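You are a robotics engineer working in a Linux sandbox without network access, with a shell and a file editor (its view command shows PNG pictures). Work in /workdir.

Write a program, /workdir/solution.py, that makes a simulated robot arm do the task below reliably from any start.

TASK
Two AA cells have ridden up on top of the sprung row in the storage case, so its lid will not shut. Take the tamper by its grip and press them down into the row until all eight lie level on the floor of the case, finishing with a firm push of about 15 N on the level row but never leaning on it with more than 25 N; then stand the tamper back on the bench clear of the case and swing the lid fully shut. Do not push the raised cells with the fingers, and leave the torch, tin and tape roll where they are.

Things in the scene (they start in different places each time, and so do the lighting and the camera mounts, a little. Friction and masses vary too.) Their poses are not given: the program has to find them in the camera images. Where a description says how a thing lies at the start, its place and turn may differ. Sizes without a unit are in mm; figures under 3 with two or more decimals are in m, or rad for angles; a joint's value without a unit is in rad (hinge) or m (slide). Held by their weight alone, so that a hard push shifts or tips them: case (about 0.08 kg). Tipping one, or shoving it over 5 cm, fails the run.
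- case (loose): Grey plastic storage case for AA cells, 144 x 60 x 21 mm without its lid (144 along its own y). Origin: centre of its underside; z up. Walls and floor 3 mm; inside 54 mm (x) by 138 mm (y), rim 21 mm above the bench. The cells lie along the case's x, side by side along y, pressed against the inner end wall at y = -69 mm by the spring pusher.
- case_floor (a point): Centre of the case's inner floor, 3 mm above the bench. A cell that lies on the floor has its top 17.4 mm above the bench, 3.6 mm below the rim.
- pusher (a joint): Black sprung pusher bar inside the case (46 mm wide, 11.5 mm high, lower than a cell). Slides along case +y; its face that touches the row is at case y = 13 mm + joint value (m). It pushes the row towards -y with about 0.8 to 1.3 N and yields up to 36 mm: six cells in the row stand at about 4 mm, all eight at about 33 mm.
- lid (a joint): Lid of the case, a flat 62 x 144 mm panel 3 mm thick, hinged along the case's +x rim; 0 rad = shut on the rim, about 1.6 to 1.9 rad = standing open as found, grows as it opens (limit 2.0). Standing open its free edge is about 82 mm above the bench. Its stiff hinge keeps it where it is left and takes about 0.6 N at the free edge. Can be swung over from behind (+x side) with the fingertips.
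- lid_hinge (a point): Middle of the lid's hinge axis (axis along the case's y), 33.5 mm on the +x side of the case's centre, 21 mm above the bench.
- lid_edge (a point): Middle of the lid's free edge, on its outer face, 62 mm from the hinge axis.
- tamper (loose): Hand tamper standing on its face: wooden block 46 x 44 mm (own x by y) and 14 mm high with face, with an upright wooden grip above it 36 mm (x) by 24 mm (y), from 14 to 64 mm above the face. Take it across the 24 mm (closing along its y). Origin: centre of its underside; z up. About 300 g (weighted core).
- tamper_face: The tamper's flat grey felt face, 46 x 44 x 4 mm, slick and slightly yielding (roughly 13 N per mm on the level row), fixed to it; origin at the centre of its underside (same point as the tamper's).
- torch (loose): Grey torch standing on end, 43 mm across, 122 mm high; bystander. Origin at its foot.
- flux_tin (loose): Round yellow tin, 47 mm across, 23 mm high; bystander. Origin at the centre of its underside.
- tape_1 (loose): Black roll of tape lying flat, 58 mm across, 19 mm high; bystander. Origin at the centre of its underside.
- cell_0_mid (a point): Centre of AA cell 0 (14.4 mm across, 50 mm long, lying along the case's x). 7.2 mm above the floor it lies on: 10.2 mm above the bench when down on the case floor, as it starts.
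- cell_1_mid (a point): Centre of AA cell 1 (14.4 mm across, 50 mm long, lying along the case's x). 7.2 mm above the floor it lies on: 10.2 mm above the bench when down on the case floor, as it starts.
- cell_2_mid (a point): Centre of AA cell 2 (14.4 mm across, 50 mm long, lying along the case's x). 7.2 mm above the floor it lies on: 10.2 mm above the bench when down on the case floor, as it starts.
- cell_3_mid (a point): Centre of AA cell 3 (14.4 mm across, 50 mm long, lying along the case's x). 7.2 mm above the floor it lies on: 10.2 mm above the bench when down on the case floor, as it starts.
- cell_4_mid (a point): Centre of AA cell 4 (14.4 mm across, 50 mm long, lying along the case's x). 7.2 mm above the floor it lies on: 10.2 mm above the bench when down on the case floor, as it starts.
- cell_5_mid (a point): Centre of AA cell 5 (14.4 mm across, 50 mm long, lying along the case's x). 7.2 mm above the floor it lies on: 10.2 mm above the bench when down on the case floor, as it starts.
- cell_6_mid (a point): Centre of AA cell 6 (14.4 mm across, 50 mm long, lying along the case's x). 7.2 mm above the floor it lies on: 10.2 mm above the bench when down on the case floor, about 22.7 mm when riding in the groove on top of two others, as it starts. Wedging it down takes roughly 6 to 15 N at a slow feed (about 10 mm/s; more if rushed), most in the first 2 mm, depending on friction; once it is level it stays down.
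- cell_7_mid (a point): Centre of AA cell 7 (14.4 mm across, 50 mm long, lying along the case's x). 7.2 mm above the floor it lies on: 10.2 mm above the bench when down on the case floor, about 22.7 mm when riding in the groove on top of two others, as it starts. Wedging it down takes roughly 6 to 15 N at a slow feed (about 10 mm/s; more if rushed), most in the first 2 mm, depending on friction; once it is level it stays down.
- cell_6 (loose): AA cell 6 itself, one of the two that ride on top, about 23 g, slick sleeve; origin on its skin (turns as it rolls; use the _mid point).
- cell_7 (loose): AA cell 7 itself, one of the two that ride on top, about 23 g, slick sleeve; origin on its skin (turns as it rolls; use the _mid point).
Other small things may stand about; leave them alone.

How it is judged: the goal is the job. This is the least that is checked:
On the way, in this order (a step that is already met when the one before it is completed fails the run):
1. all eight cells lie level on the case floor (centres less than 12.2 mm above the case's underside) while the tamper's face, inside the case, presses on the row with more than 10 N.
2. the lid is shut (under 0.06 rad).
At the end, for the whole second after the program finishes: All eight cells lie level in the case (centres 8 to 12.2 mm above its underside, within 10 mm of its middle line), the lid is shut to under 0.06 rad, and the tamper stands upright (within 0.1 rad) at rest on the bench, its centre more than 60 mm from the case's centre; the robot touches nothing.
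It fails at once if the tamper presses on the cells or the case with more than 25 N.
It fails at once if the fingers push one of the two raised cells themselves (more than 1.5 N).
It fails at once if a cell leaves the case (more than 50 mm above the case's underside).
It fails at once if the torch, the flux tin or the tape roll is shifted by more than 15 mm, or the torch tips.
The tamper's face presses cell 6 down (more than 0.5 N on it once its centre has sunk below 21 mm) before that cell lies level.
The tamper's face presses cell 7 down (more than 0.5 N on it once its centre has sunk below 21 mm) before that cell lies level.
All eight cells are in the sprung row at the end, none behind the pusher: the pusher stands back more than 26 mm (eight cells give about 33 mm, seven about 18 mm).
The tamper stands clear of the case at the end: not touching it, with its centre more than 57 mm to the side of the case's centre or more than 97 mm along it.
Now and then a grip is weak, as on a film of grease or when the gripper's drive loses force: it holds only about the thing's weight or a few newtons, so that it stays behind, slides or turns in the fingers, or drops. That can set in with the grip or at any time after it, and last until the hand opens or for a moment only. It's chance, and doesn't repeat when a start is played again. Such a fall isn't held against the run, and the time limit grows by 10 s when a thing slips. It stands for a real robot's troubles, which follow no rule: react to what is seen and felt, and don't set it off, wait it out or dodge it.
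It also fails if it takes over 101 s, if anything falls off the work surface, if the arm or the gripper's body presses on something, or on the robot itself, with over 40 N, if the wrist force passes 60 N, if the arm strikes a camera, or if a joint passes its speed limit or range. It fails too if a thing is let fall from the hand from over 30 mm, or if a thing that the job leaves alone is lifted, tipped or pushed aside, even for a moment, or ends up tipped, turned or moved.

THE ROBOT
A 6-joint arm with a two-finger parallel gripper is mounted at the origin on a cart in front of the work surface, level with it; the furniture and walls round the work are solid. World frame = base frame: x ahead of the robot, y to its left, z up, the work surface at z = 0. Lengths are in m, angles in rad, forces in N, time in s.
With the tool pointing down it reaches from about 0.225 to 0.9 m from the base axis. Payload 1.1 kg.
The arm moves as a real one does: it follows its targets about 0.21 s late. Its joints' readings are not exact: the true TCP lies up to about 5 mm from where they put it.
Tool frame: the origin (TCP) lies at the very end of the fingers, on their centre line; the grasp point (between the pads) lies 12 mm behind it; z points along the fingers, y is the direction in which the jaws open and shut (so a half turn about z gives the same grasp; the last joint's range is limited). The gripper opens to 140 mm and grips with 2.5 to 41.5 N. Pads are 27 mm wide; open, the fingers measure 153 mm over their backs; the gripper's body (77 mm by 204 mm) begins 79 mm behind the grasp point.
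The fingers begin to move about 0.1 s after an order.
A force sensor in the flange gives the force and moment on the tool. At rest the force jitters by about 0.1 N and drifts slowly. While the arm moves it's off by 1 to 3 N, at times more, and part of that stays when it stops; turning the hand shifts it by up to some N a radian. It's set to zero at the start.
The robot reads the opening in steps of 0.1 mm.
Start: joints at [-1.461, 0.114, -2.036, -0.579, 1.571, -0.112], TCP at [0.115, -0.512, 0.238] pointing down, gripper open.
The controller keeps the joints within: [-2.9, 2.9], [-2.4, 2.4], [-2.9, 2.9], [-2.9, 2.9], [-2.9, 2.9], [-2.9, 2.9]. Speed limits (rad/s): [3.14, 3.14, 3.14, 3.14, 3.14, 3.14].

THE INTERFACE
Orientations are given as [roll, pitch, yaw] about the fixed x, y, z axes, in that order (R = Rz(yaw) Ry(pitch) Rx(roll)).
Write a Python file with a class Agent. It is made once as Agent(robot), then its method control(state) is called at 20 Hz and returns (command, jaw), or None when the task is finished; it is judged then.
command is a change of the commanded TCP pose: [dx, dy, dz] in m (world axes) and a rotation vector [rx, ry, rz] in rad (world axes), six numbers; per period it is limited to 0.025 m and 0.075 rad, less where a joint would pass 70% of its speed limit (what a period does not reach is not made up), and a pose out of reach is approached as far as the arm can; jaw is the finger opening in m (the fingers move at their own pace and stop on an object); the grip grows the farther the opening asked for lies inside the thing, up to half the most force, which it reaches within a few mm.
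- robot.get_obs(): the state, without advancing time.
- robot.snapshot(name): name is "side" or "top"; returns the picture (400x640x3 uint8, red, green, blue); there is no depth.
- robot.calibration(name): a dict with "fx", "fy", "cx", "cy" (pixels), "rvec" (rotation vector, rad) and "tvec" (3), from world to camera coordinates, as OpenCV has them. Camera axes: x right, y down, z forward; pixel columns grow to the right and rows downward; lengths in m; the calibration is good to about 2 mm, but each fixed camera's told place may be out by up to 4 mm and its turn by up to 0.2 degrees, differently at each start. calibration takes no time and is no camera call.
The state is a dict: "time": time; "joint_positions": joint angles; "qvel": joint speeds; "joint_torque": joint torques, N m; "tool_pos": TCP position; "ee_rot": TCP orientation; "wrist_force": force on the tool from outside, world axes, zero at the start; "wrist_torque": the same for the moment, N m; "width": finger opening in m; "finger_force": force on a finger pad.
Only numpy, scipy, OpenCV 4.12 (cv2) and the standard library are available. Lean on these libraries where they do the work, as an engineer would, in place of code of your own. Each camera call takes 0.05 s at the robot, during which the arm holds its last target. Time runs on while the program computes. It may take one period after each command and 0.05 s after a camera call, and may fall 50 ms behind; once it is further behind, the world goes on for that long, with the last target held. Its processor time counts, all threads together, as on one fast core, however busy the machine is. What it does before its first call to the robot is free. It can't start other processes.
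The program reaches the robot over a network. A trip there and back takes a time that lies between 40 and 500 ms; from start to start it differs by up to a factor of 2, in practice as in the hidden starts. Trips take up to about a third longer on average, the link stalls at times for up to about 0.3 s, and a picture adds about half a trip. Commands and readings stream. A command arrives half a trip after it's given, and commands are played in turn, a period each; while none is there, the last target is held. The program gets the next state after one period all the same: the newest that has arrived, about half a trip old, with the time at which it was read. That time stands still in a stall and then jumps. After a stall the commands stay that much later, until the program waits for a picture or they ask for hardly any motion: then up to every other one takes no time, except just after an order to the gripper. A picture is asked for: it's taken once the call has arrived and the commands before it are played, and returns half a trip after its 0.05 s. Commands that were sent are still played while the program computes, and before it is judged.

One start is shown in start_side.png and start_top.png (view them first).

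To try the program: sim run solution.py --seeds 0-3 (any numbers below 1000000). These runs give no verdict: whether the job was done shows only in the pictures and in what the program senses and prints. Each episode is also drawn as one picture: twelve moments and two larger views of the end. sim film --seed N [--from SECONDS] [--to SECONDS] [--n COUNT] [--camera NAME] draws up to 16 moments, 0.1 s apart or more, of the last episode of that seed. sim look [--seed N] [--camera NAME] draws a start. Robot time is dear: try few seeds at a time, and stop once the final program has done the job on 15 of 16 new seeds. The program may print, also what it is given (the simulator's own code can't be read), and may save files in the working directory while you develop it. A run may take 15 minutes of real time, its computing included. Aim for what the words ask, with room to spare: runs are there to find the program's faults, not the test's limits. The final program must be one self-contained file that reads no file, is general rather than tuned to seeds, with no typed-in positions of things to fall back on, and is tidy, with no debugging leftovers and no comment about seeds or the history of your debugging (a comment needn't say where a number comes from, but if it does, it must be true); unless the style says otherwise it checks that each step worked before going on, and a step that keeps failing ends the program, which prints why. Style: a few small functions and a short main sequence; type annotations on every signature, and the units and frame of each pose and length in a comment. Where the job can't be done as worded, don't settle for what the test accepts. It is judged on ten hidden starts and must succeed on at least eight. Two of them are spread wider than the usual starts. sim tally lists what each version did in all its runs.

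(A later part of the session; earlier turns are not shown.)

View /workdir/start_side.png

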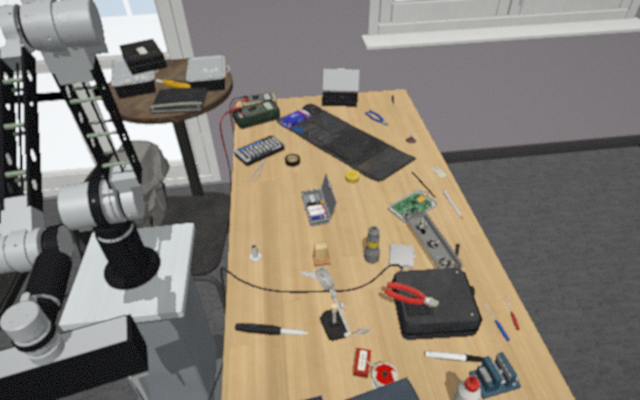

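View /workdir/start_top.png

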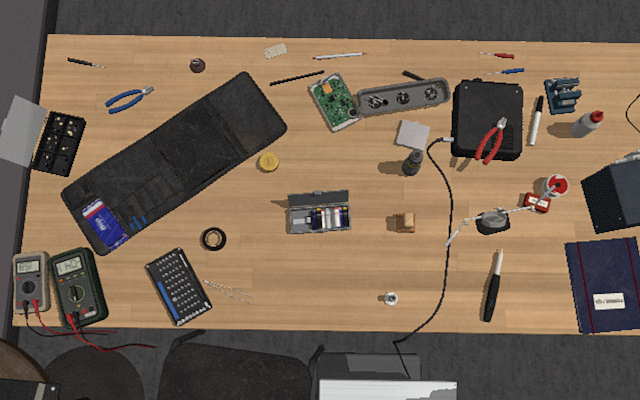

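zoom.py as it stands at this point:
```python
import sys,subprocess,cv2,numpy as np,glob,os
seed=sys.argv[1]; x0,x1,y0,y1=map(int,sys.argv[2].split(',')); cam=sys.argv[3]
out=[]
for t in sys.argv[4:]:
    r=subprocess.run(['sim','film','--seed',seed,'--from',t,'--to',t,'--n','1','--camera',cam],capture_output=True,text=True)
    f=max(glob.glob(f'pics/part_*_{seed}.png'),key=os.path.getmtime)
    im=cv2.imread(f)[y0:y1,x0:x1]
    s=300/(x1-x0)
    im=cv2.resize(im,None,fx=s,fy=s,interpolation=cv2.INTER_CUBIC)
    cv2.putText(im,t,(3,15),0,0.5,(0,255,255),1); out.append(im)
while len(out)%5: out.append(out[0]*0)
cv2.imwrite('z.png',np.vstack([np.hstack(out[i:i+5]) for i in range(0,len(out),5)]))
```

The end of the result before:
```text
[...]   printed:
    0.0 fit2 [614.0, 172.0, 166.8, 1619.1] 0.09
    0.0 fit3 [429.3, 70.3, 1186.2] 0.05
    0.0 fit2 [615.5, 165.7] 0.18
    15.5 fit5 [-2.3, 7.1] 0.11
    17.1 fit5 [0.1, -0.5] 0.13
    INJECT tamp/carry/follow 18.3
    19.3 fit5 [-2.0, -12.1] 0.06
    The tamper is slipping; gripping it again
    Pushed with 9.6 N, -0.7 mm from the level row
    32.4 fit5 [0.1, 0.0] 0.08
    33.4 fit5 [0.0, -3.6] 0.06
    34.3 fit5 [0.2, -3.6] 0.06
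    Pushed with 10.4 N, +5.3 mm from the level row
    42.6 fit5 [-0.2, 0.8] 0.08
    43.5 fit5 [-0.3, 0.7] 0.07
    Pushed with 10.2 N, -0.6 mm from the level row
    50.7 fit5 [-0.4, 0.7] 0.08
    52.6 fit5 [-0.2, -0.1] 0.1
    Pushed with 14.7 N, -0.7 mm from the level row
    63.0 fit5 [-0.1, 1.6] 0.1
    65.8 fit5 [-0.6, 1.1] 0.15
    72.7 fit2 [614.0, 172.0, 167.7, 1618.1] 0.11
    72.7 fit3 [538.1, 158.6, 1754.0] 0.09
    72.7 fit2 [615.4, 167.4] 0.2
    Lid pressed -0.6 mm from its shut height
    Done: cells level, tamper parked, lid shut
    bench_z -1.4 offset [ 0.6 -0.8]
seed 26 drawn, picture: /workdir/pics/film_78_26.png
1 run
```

```bash
cd /workdir && cat tl.py; python tl.py data/run_485.pkl 19 45 | cut -c1-170 | awk 'NR%2==0' | head -150; python zoom.py 1003 245,315,180,260 side 20.5 21 21.5 22 23 24 25 26 27 28 30 32 36 40 43
```

View /workdir/z.png

```text
import pickle,sys,numpy as np
log,pics=pickle.load(open(sys.argv[1],'rb'))
last=None
for tag,st,t,j in log:
    if (len(sys.argv)==2 and tag!=last) or (len(sys.argv)>2 and float(sys.argv[2])<st['time']<float(sys.argv[3])):
        print(f"{st['time']:.2f} {tag} cmd {t[2]*1e3:.1f}",(st['tool_pos']*1e3).round(1),st['wrist_force'].round(1),round(st['width']*1e3,1),round(st['finger_force'],1))
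    last=tag
19.04 tamp/hoist/move/settle/wait cmd 48.9 [410.1 181.8  48.4] [-0.4  0.4 -3.7] 23.9 21.2
19.16 tamp/hoist/move/settle/wait cmd 48.9 [409.8 181.7  48.9] [-0.5  0.2 -4. ] 23.9 21.2
19.62 tamp/carry/follow cmd 48.9 [410.  181.7  49.6] [-0.1  0.1 -4.2] 23.9 21.2
19.72 tamp/carry/follow cmd 48.9 [410.  181.8  49.6] [-0.2  0.4 -3.9] 23.9 21.2
19.83 tamp/carry/follow cmd 48.9 [410.  181.8  49.6] [-0.4  0.2 -4.1] 23.9 21.2
19.91 tamp/carry/follow cmd 48.9 [410.2 181.8  49.7] [-0.2  0.2 -4. ] 23.9 21.2
20.03 tamp/carry/follow cmd 48.9 [410.9 182.   50. ] [-0.   0.1 -4.4] 23.9 21.2
20.11 tamp/carry/follow cmd 48.9 [412.  182.3  50.3] [-0.4 -0.4 -4.1] 23.9 21.2
20.22 tamp/carry/follow cmd 48.9 [414.  182.9  50.3] [-0.4 -0.  -3.8] 23.9 21.2
20.33 tamp/carry/follow cmd 48.9 [417.1 183.8  50. ] [-1.2 -0.6 -3.8] 23.9 21.2
20.43 tamp/carry/follow cmd 48.9 [420.8 184.9  49.8] [-0.5  0.2 -4. ] 23.9 21.2
20.52 tamp/carry/follow cmd 48.9 [424.7 186.1  49.7] [-1.1  0.3 -4. ] 23.9 21.2
20.63 tamp/carry/follow cmd 48.9 [430.  187.6  49.7] [-0.2  0.1 -3.3] 23.9 21.2
20.73 tamp/carry/follow cmd 48.9 [435.3 189.4  49.7] [-0.1  0.5 -3. ] 23.9 21.2
20.81 tamp/carry/follow cmd 48.9 [439.4 190.9  49.6] [-0.   0.3 -2.9] 23.9 21.2
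20.93 tamp/carry/follow cmd 48.9 [446.5 193.4  49.6] [-0.7 -0.  -3.7] 23.9 21.2
21.03 tamp/carry/follow cmd 48.9 [452.2 195.4  49.6] [ 0.  -0.1 -3.7] 23.9 21.0
21.12 tamp/carry/follow cmd 48.9 [457.1 197.   49.6] [ 0.1  0.3 -3.4] 23.9 21.0
21.23 tamp/carry/follow cmd 48.9 [462.7 198.9  49.6] [ 0.1  0.  -3.1] 23.9 21.0
21.31 tamp/carry/settle/wait cmd 48.9 [466.5 200.2  49.7] [-1.1  0.2  0. ] 24.0 21.0
21.43 tamp/carry/settle/wait cmd 48.9 [472.8 202.2  50.4] [-0.9 -0.4 -0.6] 24.3 21.0
21.52 tamp/carry/settle/wait cmd 48.9 [475.7 203.2  50.2] [ 0.2  0.9 -3.3] 24.3 21.0
21.63 tamp/carry/settle/wait cmd 48.9 [479.  204.2  50. ] [-0.5 -0.   0.4] 24.3 21.0
21.72 tamp/carry/settle/wait cmd 48.9 [480.5 204.8  50.1] [-0.7  0.1  0.2] 24.3 21.0
21.81 tamp/carry/recover/touch/feed cmd 48.7 [481.  204.9  50. ] [-0.8 -0.   0.9] 24.3 21.0
22.23 tamp/carry/recover/touch/feed cmd 48.1 [481.3 205.   49.7] [-0.2  0.2  0.8] 24.3 21.0
22.36 tamp/carry/recover/touch/feed cmd 47.6 [481.3 205.   49.7] [-0.8  0.   1. ] 24.3 21.0
22.44 tamp/carry/recover/touch/feed cmd 47.0 [481.3 205.   49.7] [-0.3  0.1  0.7] 24.3 21.0
22.57 tamp/carry/recover/touch/feed cmd 46.5 [481.2 205.   49.4] [-0.2  0.3  0.6] 24.3 21.0
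22.67 tamp/carry/recover/touch/feed cmd 45.9 [481.  204.9  48.9] [-0.7  0.2  0.7] 24.3 21.0
22.77 tamp/carry/recover/touch/feed cmd 45.4 [481.2 205.   48.6] [-0.2  0.3  0.7] 24.3 21.0
22.87 tamp/carry/recover/touch/feed cmd 44.8 [481.4 205.   48.1] [-1.   0.2  1.2] 24.3 21.0
22.96 tamp/carry/recover/touch/feed cmd 44.3 [481.5 205.1  47.7] [-0.7  0.2  1.3] 24.3 21.0
23.07 tamp/carry/recover/touch/feed cmd 43.8 [481.6 205.1  47.2] [-0.5  0.7  1.3] 24.3 21.0
23.18 tamp/carry/recover/touch/feed cmd 43.3 [481.7 205.1  46.7] [-0.2  0.3  1.2] 24.3 21.0
23.27 tamp/carry/recover/touch/feed cmd 42.8 [481.8 205.1  46.3] [-0.4  0.5  0.9] 24.3 21.0
23.36 tamp/carry/recover/touch/feed cmd 42.5 [481.7 205.1  45.7] [0.1 0.  0.6] 24.3 21.0
23.46 tamp/carry/recover/touch/feed cmd 42.0 [481.6 205.1  45.1] [0.  0.5 0.7] 24.3 21.0
23.57 tamp/carry/recover/touch/feed cmd 41.4 [481.5 205.1  44.6] [0.1 1.1 0.8] 24.3 21.0
23.67 tamp/carry/recover/touch/feed cmd 40.9 [481.5 205.1  44.1] [-0.1  0.5  1.1] 24.3 21.0
23.74 tamp/carry/recover/touch/feed cmd 40.4 [481.5 205.   43.8] [0.2 0.3 1. ] 24.3 21.0
23.84 tamp/carry/recover/touch/feed cmd 39.9 [481.5 205.   43.3] [-0.1  0.5  1.5] 24.3 21.0
23.98 tamp/carry/recover/touch/feed cmd 39.5 [481.4 205.   42.6] [0.1 0.7 1.5] 24.3 21.0
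24.07 tamp/carry/recover/touch/feed cmd 38.9 [481.4 205.   42.1] [0.1 0.6 0.9] 24.3 21.0
24.17 tamp/carry/recover/touch/feed cmd 38.4 [481.4 205.   41.6] [0.2 0.7 1. ] 24.3 21.0
24.27 tamp/carry/recover/touch/feed cmd 37.8 [481.3 205.   41.1] [0.5 0.4 0.7] 24.3 21.0
24.36 tamp/carry/recover/touch/feed cmd 37.3 [481.3 205.   40.6] [0.2 0.4 0.7] 24.3 21.0
24.47 tamp/carry/recover/touch/feed cmd 36.7 [481.3 205.   40. ] [0.3 0.7 0.7] 24.3 21.0
24.56 tamp/carry/recover/touch/feed cmd 36.2 [481.3 205.   39.6] [-0.1  0.3  0.8] 24.3 21.0
24.68 tamp/carry/recover/touch/feed cmd 35.6 [481.3 205.   38.9] [0.5 0.4 0.8] 24.3 21.0
24.75 tamp/carry/recover/touch/feed cmd 35.1 [481.3 205.   38.5] [0.4 0.2 0.8] 24.3 21.0
24.88 tamp/carry/recover/touch/feed cmd 34.5 [481.3 205.   37.8] [-0.1  0.6  0.6] 24.3 21.0
24.98 tamp/carry/recover/touch/feed cmd 34.0 [481.3 205.   37.3] [0.  0.6 0.6] 24.3 21.0
25.04 tamp/carry/recover/touch/feed cmd 33.7 [481.3 205.   36.9] [-0.1  0.5  0.6] 24.3 21.0
25.18 tamp/carry/recover/touch/feed cmd 33.2 [481.3 205.   36.2] [0.5 0.5 1. ] 24.3 21.0
25.27 tamp/carry/recover/touch/feed cmd 32.6 [481.3 205.   35.6] [0.8 0.5 0.8] 24.3 21.0
25.35 tamp/carry/recover/touch/feed cmd 32.1 [481.3 205.   35.2] [0.5 0.4 0.9] 24.3 21.0
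25.46 tamp/carry/recover/touch/feed cmd 31.5 [481.3 205.   34.8] [0.3 0.3 1.2] 24.3 21.0
25.55 tamp/carry/recover/touch/feed cmd 31.0 [481.3 205.   34.3] [0.4 0.8 1. ] 24.3 21.0
25.66 tamp/carry/recover/touch/feed cmd 30.5 [481.3 205.   33.8] [-0.   0.5  0.9] 24.3 21.0
25.77 tamp/carry/recover/touch/feed cmd 29.9 [481.3 205.   33.2] [0.3 0.4 0.8] 24.3 21.0
25.87 tamp/carry/recover/touch/feed cmd 29.4 [481.3 205.   32.7] [0.8 0.5 0.6] 24.3 21.0
25.96 tamp/carry/recover/touch/feed cmd 28.8 [481.3 205.   32.2] [0.6 0.3 0.5] 24.3 21.0
26.02 tamp/carry/recover/touch/feed cmd 28.6 [481.3 205.   31.8] [0.5 0.6 1.1] 24.3 21.0
26.18 tamp/carry/recover/touch/feed cmd 28.0 [481.3 205.   31. ] [0.6 0.5 0.6] 24.3 21.0
26.27 tamp/carry/recover/touch/feed cmd 27.5 [481.3 205.   30.5] [0.5 0.2 0.8] 24.3 21.0
26.38 tamp/carry/recover/touch/feed cmd 26.9 [481.3 205.   29.9] [0.3 0.5 0.8] 24.3 21.0
26.47 tamp/carry/recover/touch/feed cmd 26.6 [481.4 205.1  29.7] [-0.2  0.7  3.2] 24.3 21.0
26.57 tamp/carry/recover/touch/feed cmd 26.6 [481.6 205.2  29.6] [-0.9  0.4  5.3] 24.3 21.0
26.67 tamp/carry/recover/touch/relax cmd 28.5 [482.  205.3  29.5] [-1.4  0.3  7.8] 24.3 21.0
26.73 tamp/carry/recover/let_go/wait cmd 30.2 [482.2 205.4  29.5] [-1.7 -0.3  9.2] 24.3 21.0
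26.85 tamp/carry/recover/let_go/wait cmd 30.2 [482.6 205.5  29.5] [-1.8 -0.  11.6] 24.3 21.0
26.94 tamp/carry/recover/let_go/wait cmd 30.2 [482.7 205.6  29.5] [-1.1 -0.2 11.6] 24.3 21.0
27.07 tamp/carry/recover/let_go/wait cmd 30.2 [482.1 205.4  29.6] [1.  0.4 3.8] 24.3 21.0
27.15 tamp/carry/recover/let_go/set_jaw/wait cmd 30.2 [481.5 205.2  29.7] [0.8 0.4 1.6] 24.3 0.7
27.27 tamp/carry/recover/let_go/set_jaw/wait cmd 30.2 [480.9 205.   29.8] [ 0.5  0.6 -0.4] 24.3 0.2
27.38 tamp/carry/recover/let_go/set_jaw/wait cmd 30.2 [480.9 205.   30.2] [ 0.2  0.4 -0.1] 24.3 0.1
27.48 tamp/carry/recover/let_go/set_jaw/wait cmd 30.2 [480.9 205.   30.5] [ 0.   0.1 -0. ] 31.5 0.0
27.57 tamp/carry/recover/let_go/set_jaw/wait cmd 30.2 [481.  205.1  30.7] [-0.2  0.1  0.2] 37.6 0.0
27.66 tamp/carry/recover/let_go/set_jaw/wait cmd 30.2 [481.  205.1  30.8] [0.1 0.1 0.2] 38.2 0.0
27.77 tamp/carry/recover/let_go/set_jaw/wait cmd 30.2 [481.  205.1  30.8] [ 0.1 -0.   0.3] 38.3 0.0
27.87 tamp/carry/recover/grip/set_jaw/wait cmd 30.2 [481.  205.1  30.9] [0.1 0.3 0.2] 38.3 0.0
27.96 tamp/carry/recover/grip/set_jaw/wait cmd 30.2 [481.1 205.1  30.9] [ 0.  -0.1  0.2] 38.3 0.0
28.07 tamp/carry/recover/grip/set_jaw/wait cmd 30.2 [481.  205.1  30.9] [-0.1  0.1  0.1] 38.3 0.0
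28.15 tamp/carry/recover/grip/set_jaw/wait cmd 30.2 [481.1 205.1  30.9] [0.  0.3 0.1] 38.3 0.0
28.26 tamp/carry/recover/grip/set_jaw/wait cmd 30.2 [481.1 205.1  30.9] [0.  0.1 0.2] 30.4 0.0
28.35 tamp/carry/recover/grip/set_jaw/wait cmd 30.2 [481.  205.1  30.9] [-0.   0.2  0.1] 28.4 0.0
28.47 tamp/carry/recover/grip/set_jaw/wait cmd 30.2 [481.1 205.1  30.9] [0.1 0.2 0.2] 28.1 0.0
28.57 tamp/carry/recover/grip/touch/feed cmd 30.0 [481.1 205.1  30.9] [0.1 0.1 0.1] 27.9 0.0
28.62 tamp/carry/recover/grip/touch/feed cmd 29.4 [481.  205.1  30.9] [0.1 0.2 0.1] 27.9 0.0
28.62 tamp/carry/recover/grip/touch/feed cmd 29.4 [481.  205.1  30.9] [0.1 0.2 0.1] 27.9 0.0
28.62 tamp/carry/recover/grip/touch/feed cmd 29.4 [481.  205.1  30.9] [0.1 0.2 0.1] 27.9 0.0
28.98 tamp/carry/recover/grip/touch/feed cmd 28.9 [481.1 205.1  30.9] [0.1 0.4 0.2] 27.9 0.0
29.07 tamp/carry/recover/grip/touch/feed cmd 28.3 [481.1 205.1  30.9] [-0.   0.2  0.1] 27.9 0.0
29.18 tamp/carry/recover/grip/touch/feed cmd 27.8 [481.1 205.1  30.9] [0.1 0.1 0.2] 27.9 0.0
29.27 tamp/carry/recover/grip/touch/feed cmd 27.5 [481.1 205.1  30.9] [0.  0.1 0.2] 27.9 0.0
29.37 tamp/carry/recover/grip/touch/feed cmd 27.3 [481.1 205.1  30.6] [0.1 0.2 0.5] 27.9 0.0
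29.46 tamp/carry/recover/grip/touch/feed cmd 26.7 [481.2 205.1  30.1] [0.  0.1 0.2] 27.9 0.0
29.48 tamp/carry/recover/grip/touch/feed cmd 26.5 [481.1 205.1  29.9] [-0.3 -0.   0.5] 27.9 0.0
29.48 tamp/carry/recover/grip/touch/feed cmd 26.5 [481.1 205.1  29.9] [-0.3 -0.   0.5] 27.9 0.0
29.77 tamp/carry/recover/grip/touch/feed cmd 26.5 [482.5 205.5  29.6] [-1.3  0.2  6.9] 27.9 3.4
29.88 tamp/carry/recover/grip/set_jaw/wait cmd 28.6 [482.7 205.6  29.6] [-1.3  0.1  7.3] 27.9 3.6
29.96 tamp/carry/recover/grip/set_jaw/wait cmd 28.6 [482.8 205.6  29.5] [-1.4  0.1  8.2] 27.9 3.9
30.07 tamp/carry/recover/grip/set_jaw/wait cmd 28.6 [483.2 205.7  29.5] [-1.8 -0.3  9.4] 27.9 4.6
30.13 tamp/carry/recover/grip/set_jaw/wait cmd 28.6 [483.3 205.8  29.5] [-1.6 -0.2  9.4] 27.9 4.7
30.27 tamp/carry/recover/grip/set_jaw/wait cmd 28.6 [483.3 205.7  29.6] [-2.9 -0.4  6.7] 23.9 22.8
30.37 tamp/carry/recover/grip/set_jaw/wait cmd 28.6 [483.1 205.6  29.7] [0.3 0.3 3.7] 23.9 22.5
30.46 tamp/carry/recover/grip/set_jaw/wait cmd 28.6 [482.9 205.4  29.7] [0.6 0.4 3.4] 23.9 22.5
30.52 tamp/carry/recover/move/follow cmd 29.2 [482.7 205.4  29.7] [0.4 0.2 3.2] 23.9 22.4
30.68 tamp/carry/recover/move/follow cmd 33.7 [482.2 205.2  29.6] [0.7 0.4 3.6] 23.9 22.5
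30.77 tamp/carry/recover/move/follow cmd 40.5 [482.  205.1  29.6] [0.5 0.5 4.2] 23.9 22.5
30.84 tamp/carry/recover/move/follow cmd 46.5 [481.9 205.1  29.6] [0.4 0.4 4.3] 23.9 22.5
30.96 tamp/carry/recover/move/follow cmd 48.9 [481.2 204.9  29.7] [0.9 1.  1.3] 23.9 22.3
31.07 tamp/carry/recover/move/settle/wait cmd 48.9 [478.4 204.1  30.8] [ 0.1  1.1 -4.3] 23.9 21.9
31.18 tamp/carry/recover/move/settle/wait cmd 48.9 [478.4 204.1  36.1] [ 0.4  1.1 -4. ] 23.9 21.9
31.27 tamp/carry/recover/move/settle/wait cmd 48.9 [479.4 204.4  42.5] [-0.3  0.4 -3.5] 23.9 21.9
31.37 tamp/carry/recover/move/settle/wait cmd 48.9 [480.6 204.7  46.7] [ 0.5  0.1 -2.6] 23.9 21.9
31.48 tamp/carry/recover/move/settle/wait cmd 48.9 [480.9 204.8  48.5] [ 0.7 -0.2 -3.3] 23.9 21.9
31.57 tamp/hoist/move/follow cmd 48.9 [480.8 204.8  48.9] [ 0.4  0.2 -3.3] 23.9 21.9
31.97 tamp/hoist/move/follow cmd 48.9 [481.2 204.9  49.5] [ 0.4  0.1 -3.2] 23.9 21.9
32.08 tamp/hoist/move/follow cmd 48.9 [481.2 204.9  49.6] [ 0.5  0.3 -3.4] 23.9 21.9
32.18 tamp/hoist/move/settle/wait cmd 48.9 [481.3 204.9  49.6] [ 0.4  0.2 -3.4] 23.9 21.9
32.28 tamp/hoist/move/settle/wait cmd 48.9 [481.3 204.9  49.7] [ 0.3  0.3 -3.4] 23.9 21.9
32.38 tamp/hoist/move/settle/wait cmd 48.9 [481.3 204.9  49.7] [ 0.1  0.3 -3.5] 23.9 21.9
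32.49 tamp/carry/follow cmd 48.9 [481.3 204.9  49.7] [ 0.4  0.3 -3.3] 23.9 21.9
32.92 tamp/carry/follow cmd 48.9 [481.3 205.   49.7] [ 0.2  0.1 -3.6] 23.9 21.9
33.02 tamp/carry/follow cmd 48.9 [481.3 205.   49.7] [ 0.4  0.  -3.5] 23.9 21.9
33.10 tamp/carry/settle/wait cmd 48.9 [481.3 205.   49.7] [ 0.3  0.  -3.5] 23.9 21.9
33.21 tamp/carry/settle/wait cmd 48.9 [481.6 205.3  49.9] [-0.6 -0.5 -3.5] 23.9 21.9
33.32 tamp/carry/settle/wait cmd 48.9 [481.8 207.3  50.4] [ 0.2  0.  -2.9] 23.9 21.9
33.39 tamp/carry/settle/wait cmd 48.9 [481.9 209.1  50.5] [ 0.2  0.7 -3. ] 23.9 21.9
33.52 tamp/carry/settle/wait cmd 48.9 [481.7 210.9  50.2] [ 0.1 -0.1 -3.6] 23.9 21.9
34.00 tamp/push/feed cmd 48.4 [481.4 211.7  49.7] [-0.  -0.2 -3.3] 23.9 21.9
34.09 tamp/push/feed cmd 47.9 [481.4 211.7  49.7] [ 0.2 -0.3 -3.2] 23.9 21.9
34.20 tamp/push/feed cmd 47.5 [481.4 211.7  49.7] [ 0.2 -0.2 -3.1] 23.9 21.9
34.27 tamp/push/feed cmd 47.0 [481.4 211.7  49.6] [ 0.3 -0.2 -3.6] 23.9 21.9
34.39 tamp/push/feed cmd 46.5 [481.2 211.7  49.2] [ 0.2 -0.2 -3.5] 23.9 21.9
34.45 tamp/push/feed cmd 46.0 [481.1 211.6  48.9] [ 0.3 -0.1 -3.3] 23.9 21.9
34.58 tamp/push/feed cmd 45.5 [481.4 211.7  48.5] [-0.  -0.1 -3.5] 23.9 21.9
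34.70 tamp/push/feed cmd 45.0 [481.5 211.8  48.1] [ 0.1 -0.1 -3.5] 23.9 21.9
34.78 tamp/push/feed cmd 44.5 [481.6 211.8  47.7] [ 0.  -0.2 -3.8] 23.9 21.9
34.90 tamp/push/feed cmd 44.0 [481.7 211.8  47.2] [ 0.  -0.1 -3.6] 23.9 21.9
34.99 tamp/push/feed cmd 43.5 [481.8 211.9  46.8] [ 0.4 -0.3 -3.4] 23.9 21.9
35.10 tamp/push/feed cmd 43.0 [481.9 211.9  46.3] [-0.  -0.3 -3.2] 23.9 21.9
35.20 tamp/push/feed cmd 42.5 [481.8 211.8  45.8] [-0.2 -0.3 -2.7] 23.9 21.9
35.27 tamp/push/feed cmd 42.0 [481.6 211.8  45.3] [ 0.1 -0.5 -3.4] 23.9 21.9
35.39 tamp/push/feed cmd 41.5 [481.5 211.8  44.7] [ 0.2  0.  -3.3] 23.9 21.9
35.45 tamp/push/feed cmd 41.0 [481.5 211.7  44.4] [ 0.1  0.2 -3. ] 23.9 21.9
35.60 tamp/push/feed cmd 40.6 [481.4 211.7  43.6] [ 0.1 -0.4 -3. ] 23.9 21.9
35.70 tamp/push/feed cmd 40.1 [481.4 211.7  43.1] [ 0.2 -0.2 -3.2] 23.9 21.9
```

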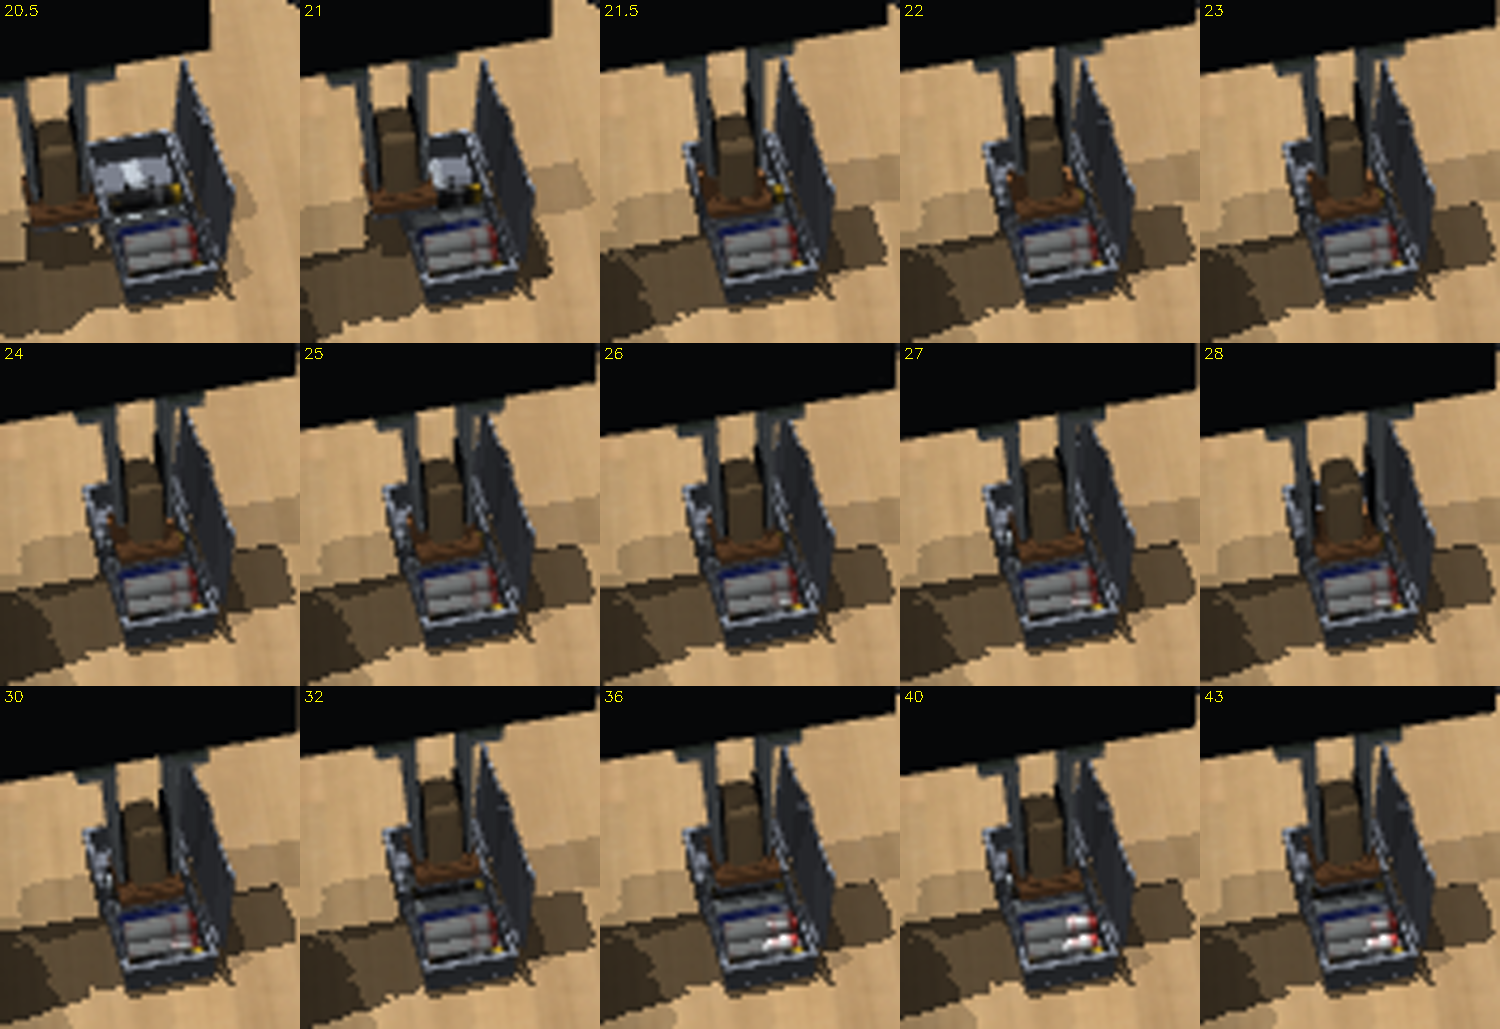

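```bash
cd /workdir && cat pv.py; python pv.py data/run_485.pkl 19.2 21.8 31.6 32.5 33.6 40.6 51.2 53.3; python tl.py data/run_485.pkl 38.5 47 | cut -c1-170 | awk 'NR%5==0'
```

View /workdir/z.png

```text
import pickle,numpy as np,cv2,sys,solution as S
log,pics=pickle.load(open(sys.argv[1],'rb'));out=[]
for t0 in map(float,sys.argv[2:]):
    t,n,rgb,M,mod,p=next(q for q in pics if q[0]>=t0)
    q=mod@M[:,:3].T+M[:,3];q=q[...,:2]/q[...,2:];c=q[0].reshape(-1,2).mean(0).round().astype(int);N=40 if n==2 else 20;k=320//(2*N)
    L=np.log(cv2.GaussianBlur(rgb.astype('f'),(0,0),.7)+4);w=L[...,0]-L[...,2];w/=np.median(w[250:300,250:300]);r=L[...,0]-L[...,1];r-=np.median(r[250:300,250:300])
    col=[]
    for a in (rgb[...,::-1],np.dstack([np.clip(w*150,0,255)]*3),np.dstack([np.clip(r*400+128,0,255)]*3)):
        im=cv2.resize(a[c[1]-N:c[1]+N,c[0]-N:c[0]+N].astype(np.uint8),None,fx=k,fy=k,interpolation=cv2.INTER_CUBIC)
        if len(col)==1: cv2.polylines(im,list((((q[1]-c+N+.5)*k-.5)*16).round().astype(np.int32)),True,(0,255,0),1,cv2.LINE_AA,4)
        cv2.putText(im,f'{t:.0f}',(2,22),0,.7,(255,255,255));col.append(im)
    out.append(np.vstack(col))
cv2.imwrite('z.png',np.hstack(out))
38.75 tamp/push/feed cmd 28.4 [481.4 211.7  30.7] [-0.1 -0.  -3.2] 23.9 21.9
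39.00 tamp/push/feed cmd 27.6 [481.4 211.7  29.9] [-0.1  0.2 -2.4] 23.9 22.0
39.25 tamp/push/feed cmd 27.1 [481.9 211.9  29.7] [-0.3  0.1  1.7] 23.9 22.4
39.49 tamp/push/wait cmd 27.0 [482.5 212.   29.6] [-0.7 -0.2  7.3] 23.9 23.0
39.75 tamp/hoist/move/follow cmd 33.6 [482.9 212.2  29.5] [-1.1 -0.2  9.2] 23.9 23.2
40.00 tamp/hoist/move/follow cmd 48.3 [482.7 212.1  29.7] [1.  0.5 2.8] 23.9 22.5
40.25 tamp/hoist/move/settle/wait cmd 48.9 [480.  211.2  37.6] [-0.8 -0.1 -4.1] 23.9 21.9
40.48 tamp/hoist/move/settle/wait cmd 48.9 [481.2 211.6  48. ] [ 0.5  0.2 -4.1] 23.9 21.9
41.08 tamp/hoist/recover/touch/feed cmd 48.2 [481.3 211.7  49.6] [-0.2  0.1 -4. ] 23.9 21.9
41.33 tamp/hoist/recover/touch/feed cmd 46.9 [481.4 211.7  49.6] [-0.1  0.1 -4.2] 23.9 21.9
41.57 tamp/hoist/recover/touch/feed cmd 45.8 [481.6 211.8  49.3] [ 0.1 -0.1 -3.9] 23.9 21.9
41.84 tamp/hoist/recover/touch/feed cmd 44.7 [481.7 211.8  47.6] [-0.1 -0.  -3.4] 23.9 21.9
42.09 tamp/hoist/recover/touch/feed cmd 43.7 [481.9 211.9  46.6] [ 0.1  0.1 -3. ] 23.9 21.9
42.34 tamp/hoist/recover/touch/feed cmd 42.8 [481.6 211.8  45.3] [-0.3  0.4 -3.4] 23.9 21.9
42.59 tamp/hoist/recover/touch/feed cmd 41.8 [481.4 211.7  44.3] [ 0.1  0.2 -3.4] 23.9 21.9
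42.84 tamp/hoist/recover/touch/feed cmd 40.8 [481.4 211.7  43.4] [-0.4  0.3 -3.3] 23.9 21.9
43.07 tamp/hoist/recover/touch/feed cmd 39.8 [481.4 211.7  42.4] [ 0.   0.4 -3.6] 23.9 21.9
43.34 tamp/hoist/recover/touch/feed cmd 38.8 [481.4 211.7  41.4] [-0.1  0.4 -3.2] 23.9 21.9
43.59 tamp/hoist/recover/touch/feed cmd 37.8 [481.4 211.7  40.4] [-0.5  0.3 -3.5] 23.9 21.9
43.84 tamp/hoist/recover/touch/feed cmd 36.9 [481.4 211.7  39.4] [ 0.2  0.2 -3.2] 23.9 21.9
44.09 tamp/hoist/recover/touch/feed cmd 35.9 [481.4 211.7  38.4] [-0.4  0.4 -3.1] 23.9 21.9
44.33 tamp/hoist/recover/touch/feed cmd 34.9 [481.4 211.7  37.6] [-0.1  0.4 -3.4] 23.9 21.9
44.58 tamp/hoist/recover/touch/feed cmd 34.0 [481.4 211.7  36.5] [-0.1  0.1 -3.5] 23.9 21.9
44.74 tamp/hoist/recover/touch/feed cmd 33.4 [481.4 211.7  35.9] [ 0.1 -0.1 -3.4] 23.9 21.9
45.09 tamp/hoist/recover/touch/feed cmd 32.4 [481.4 211.7  34.6] [ 0.4 -0.2 -3.2] 23.9 21.9
45.31 tamp/hoist/recover/touch/feed cmd 31.5 [481.4 211.7  34.1] [ 0.9  0.2 -3.1] 23.9 21.9
45.58 tamp/hoist/recover/touch/feed cmd 30.6 [481.4 211.7  33.1] [ 0.6  0.5 -2.7] 23.9 21.9
45.84 tamp/hoist/recover/touch/feed cmd 29.6 [481.4 211.7  32.1] [ 0.3  0.7 -3.3] 23.9 21.9
46.09 tamp/hoist/recover/touch/feed cmd 28.6 [481.4 211.7  31.3] [-0.1  0.3 -3.7] 23.9 21.9
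46.32 tamp/hoist/recover/touch/feed cmd 27.6 [481.4 211.7  30.4] [ 0.2  0.5 -3.2] 23.9 21.9
46.59 tamp/hoist/recover/touch/feed cmd 27.2 [481.9 211.9  29.7] [-0.2  0.5  1.4] 23.9 22.3
46.84 tamp/hoist/recover/let_go/wait cmd 30.4 [482.5 212.   29.6] [-1.2 -0.   7.7] 23.9 23.0
```

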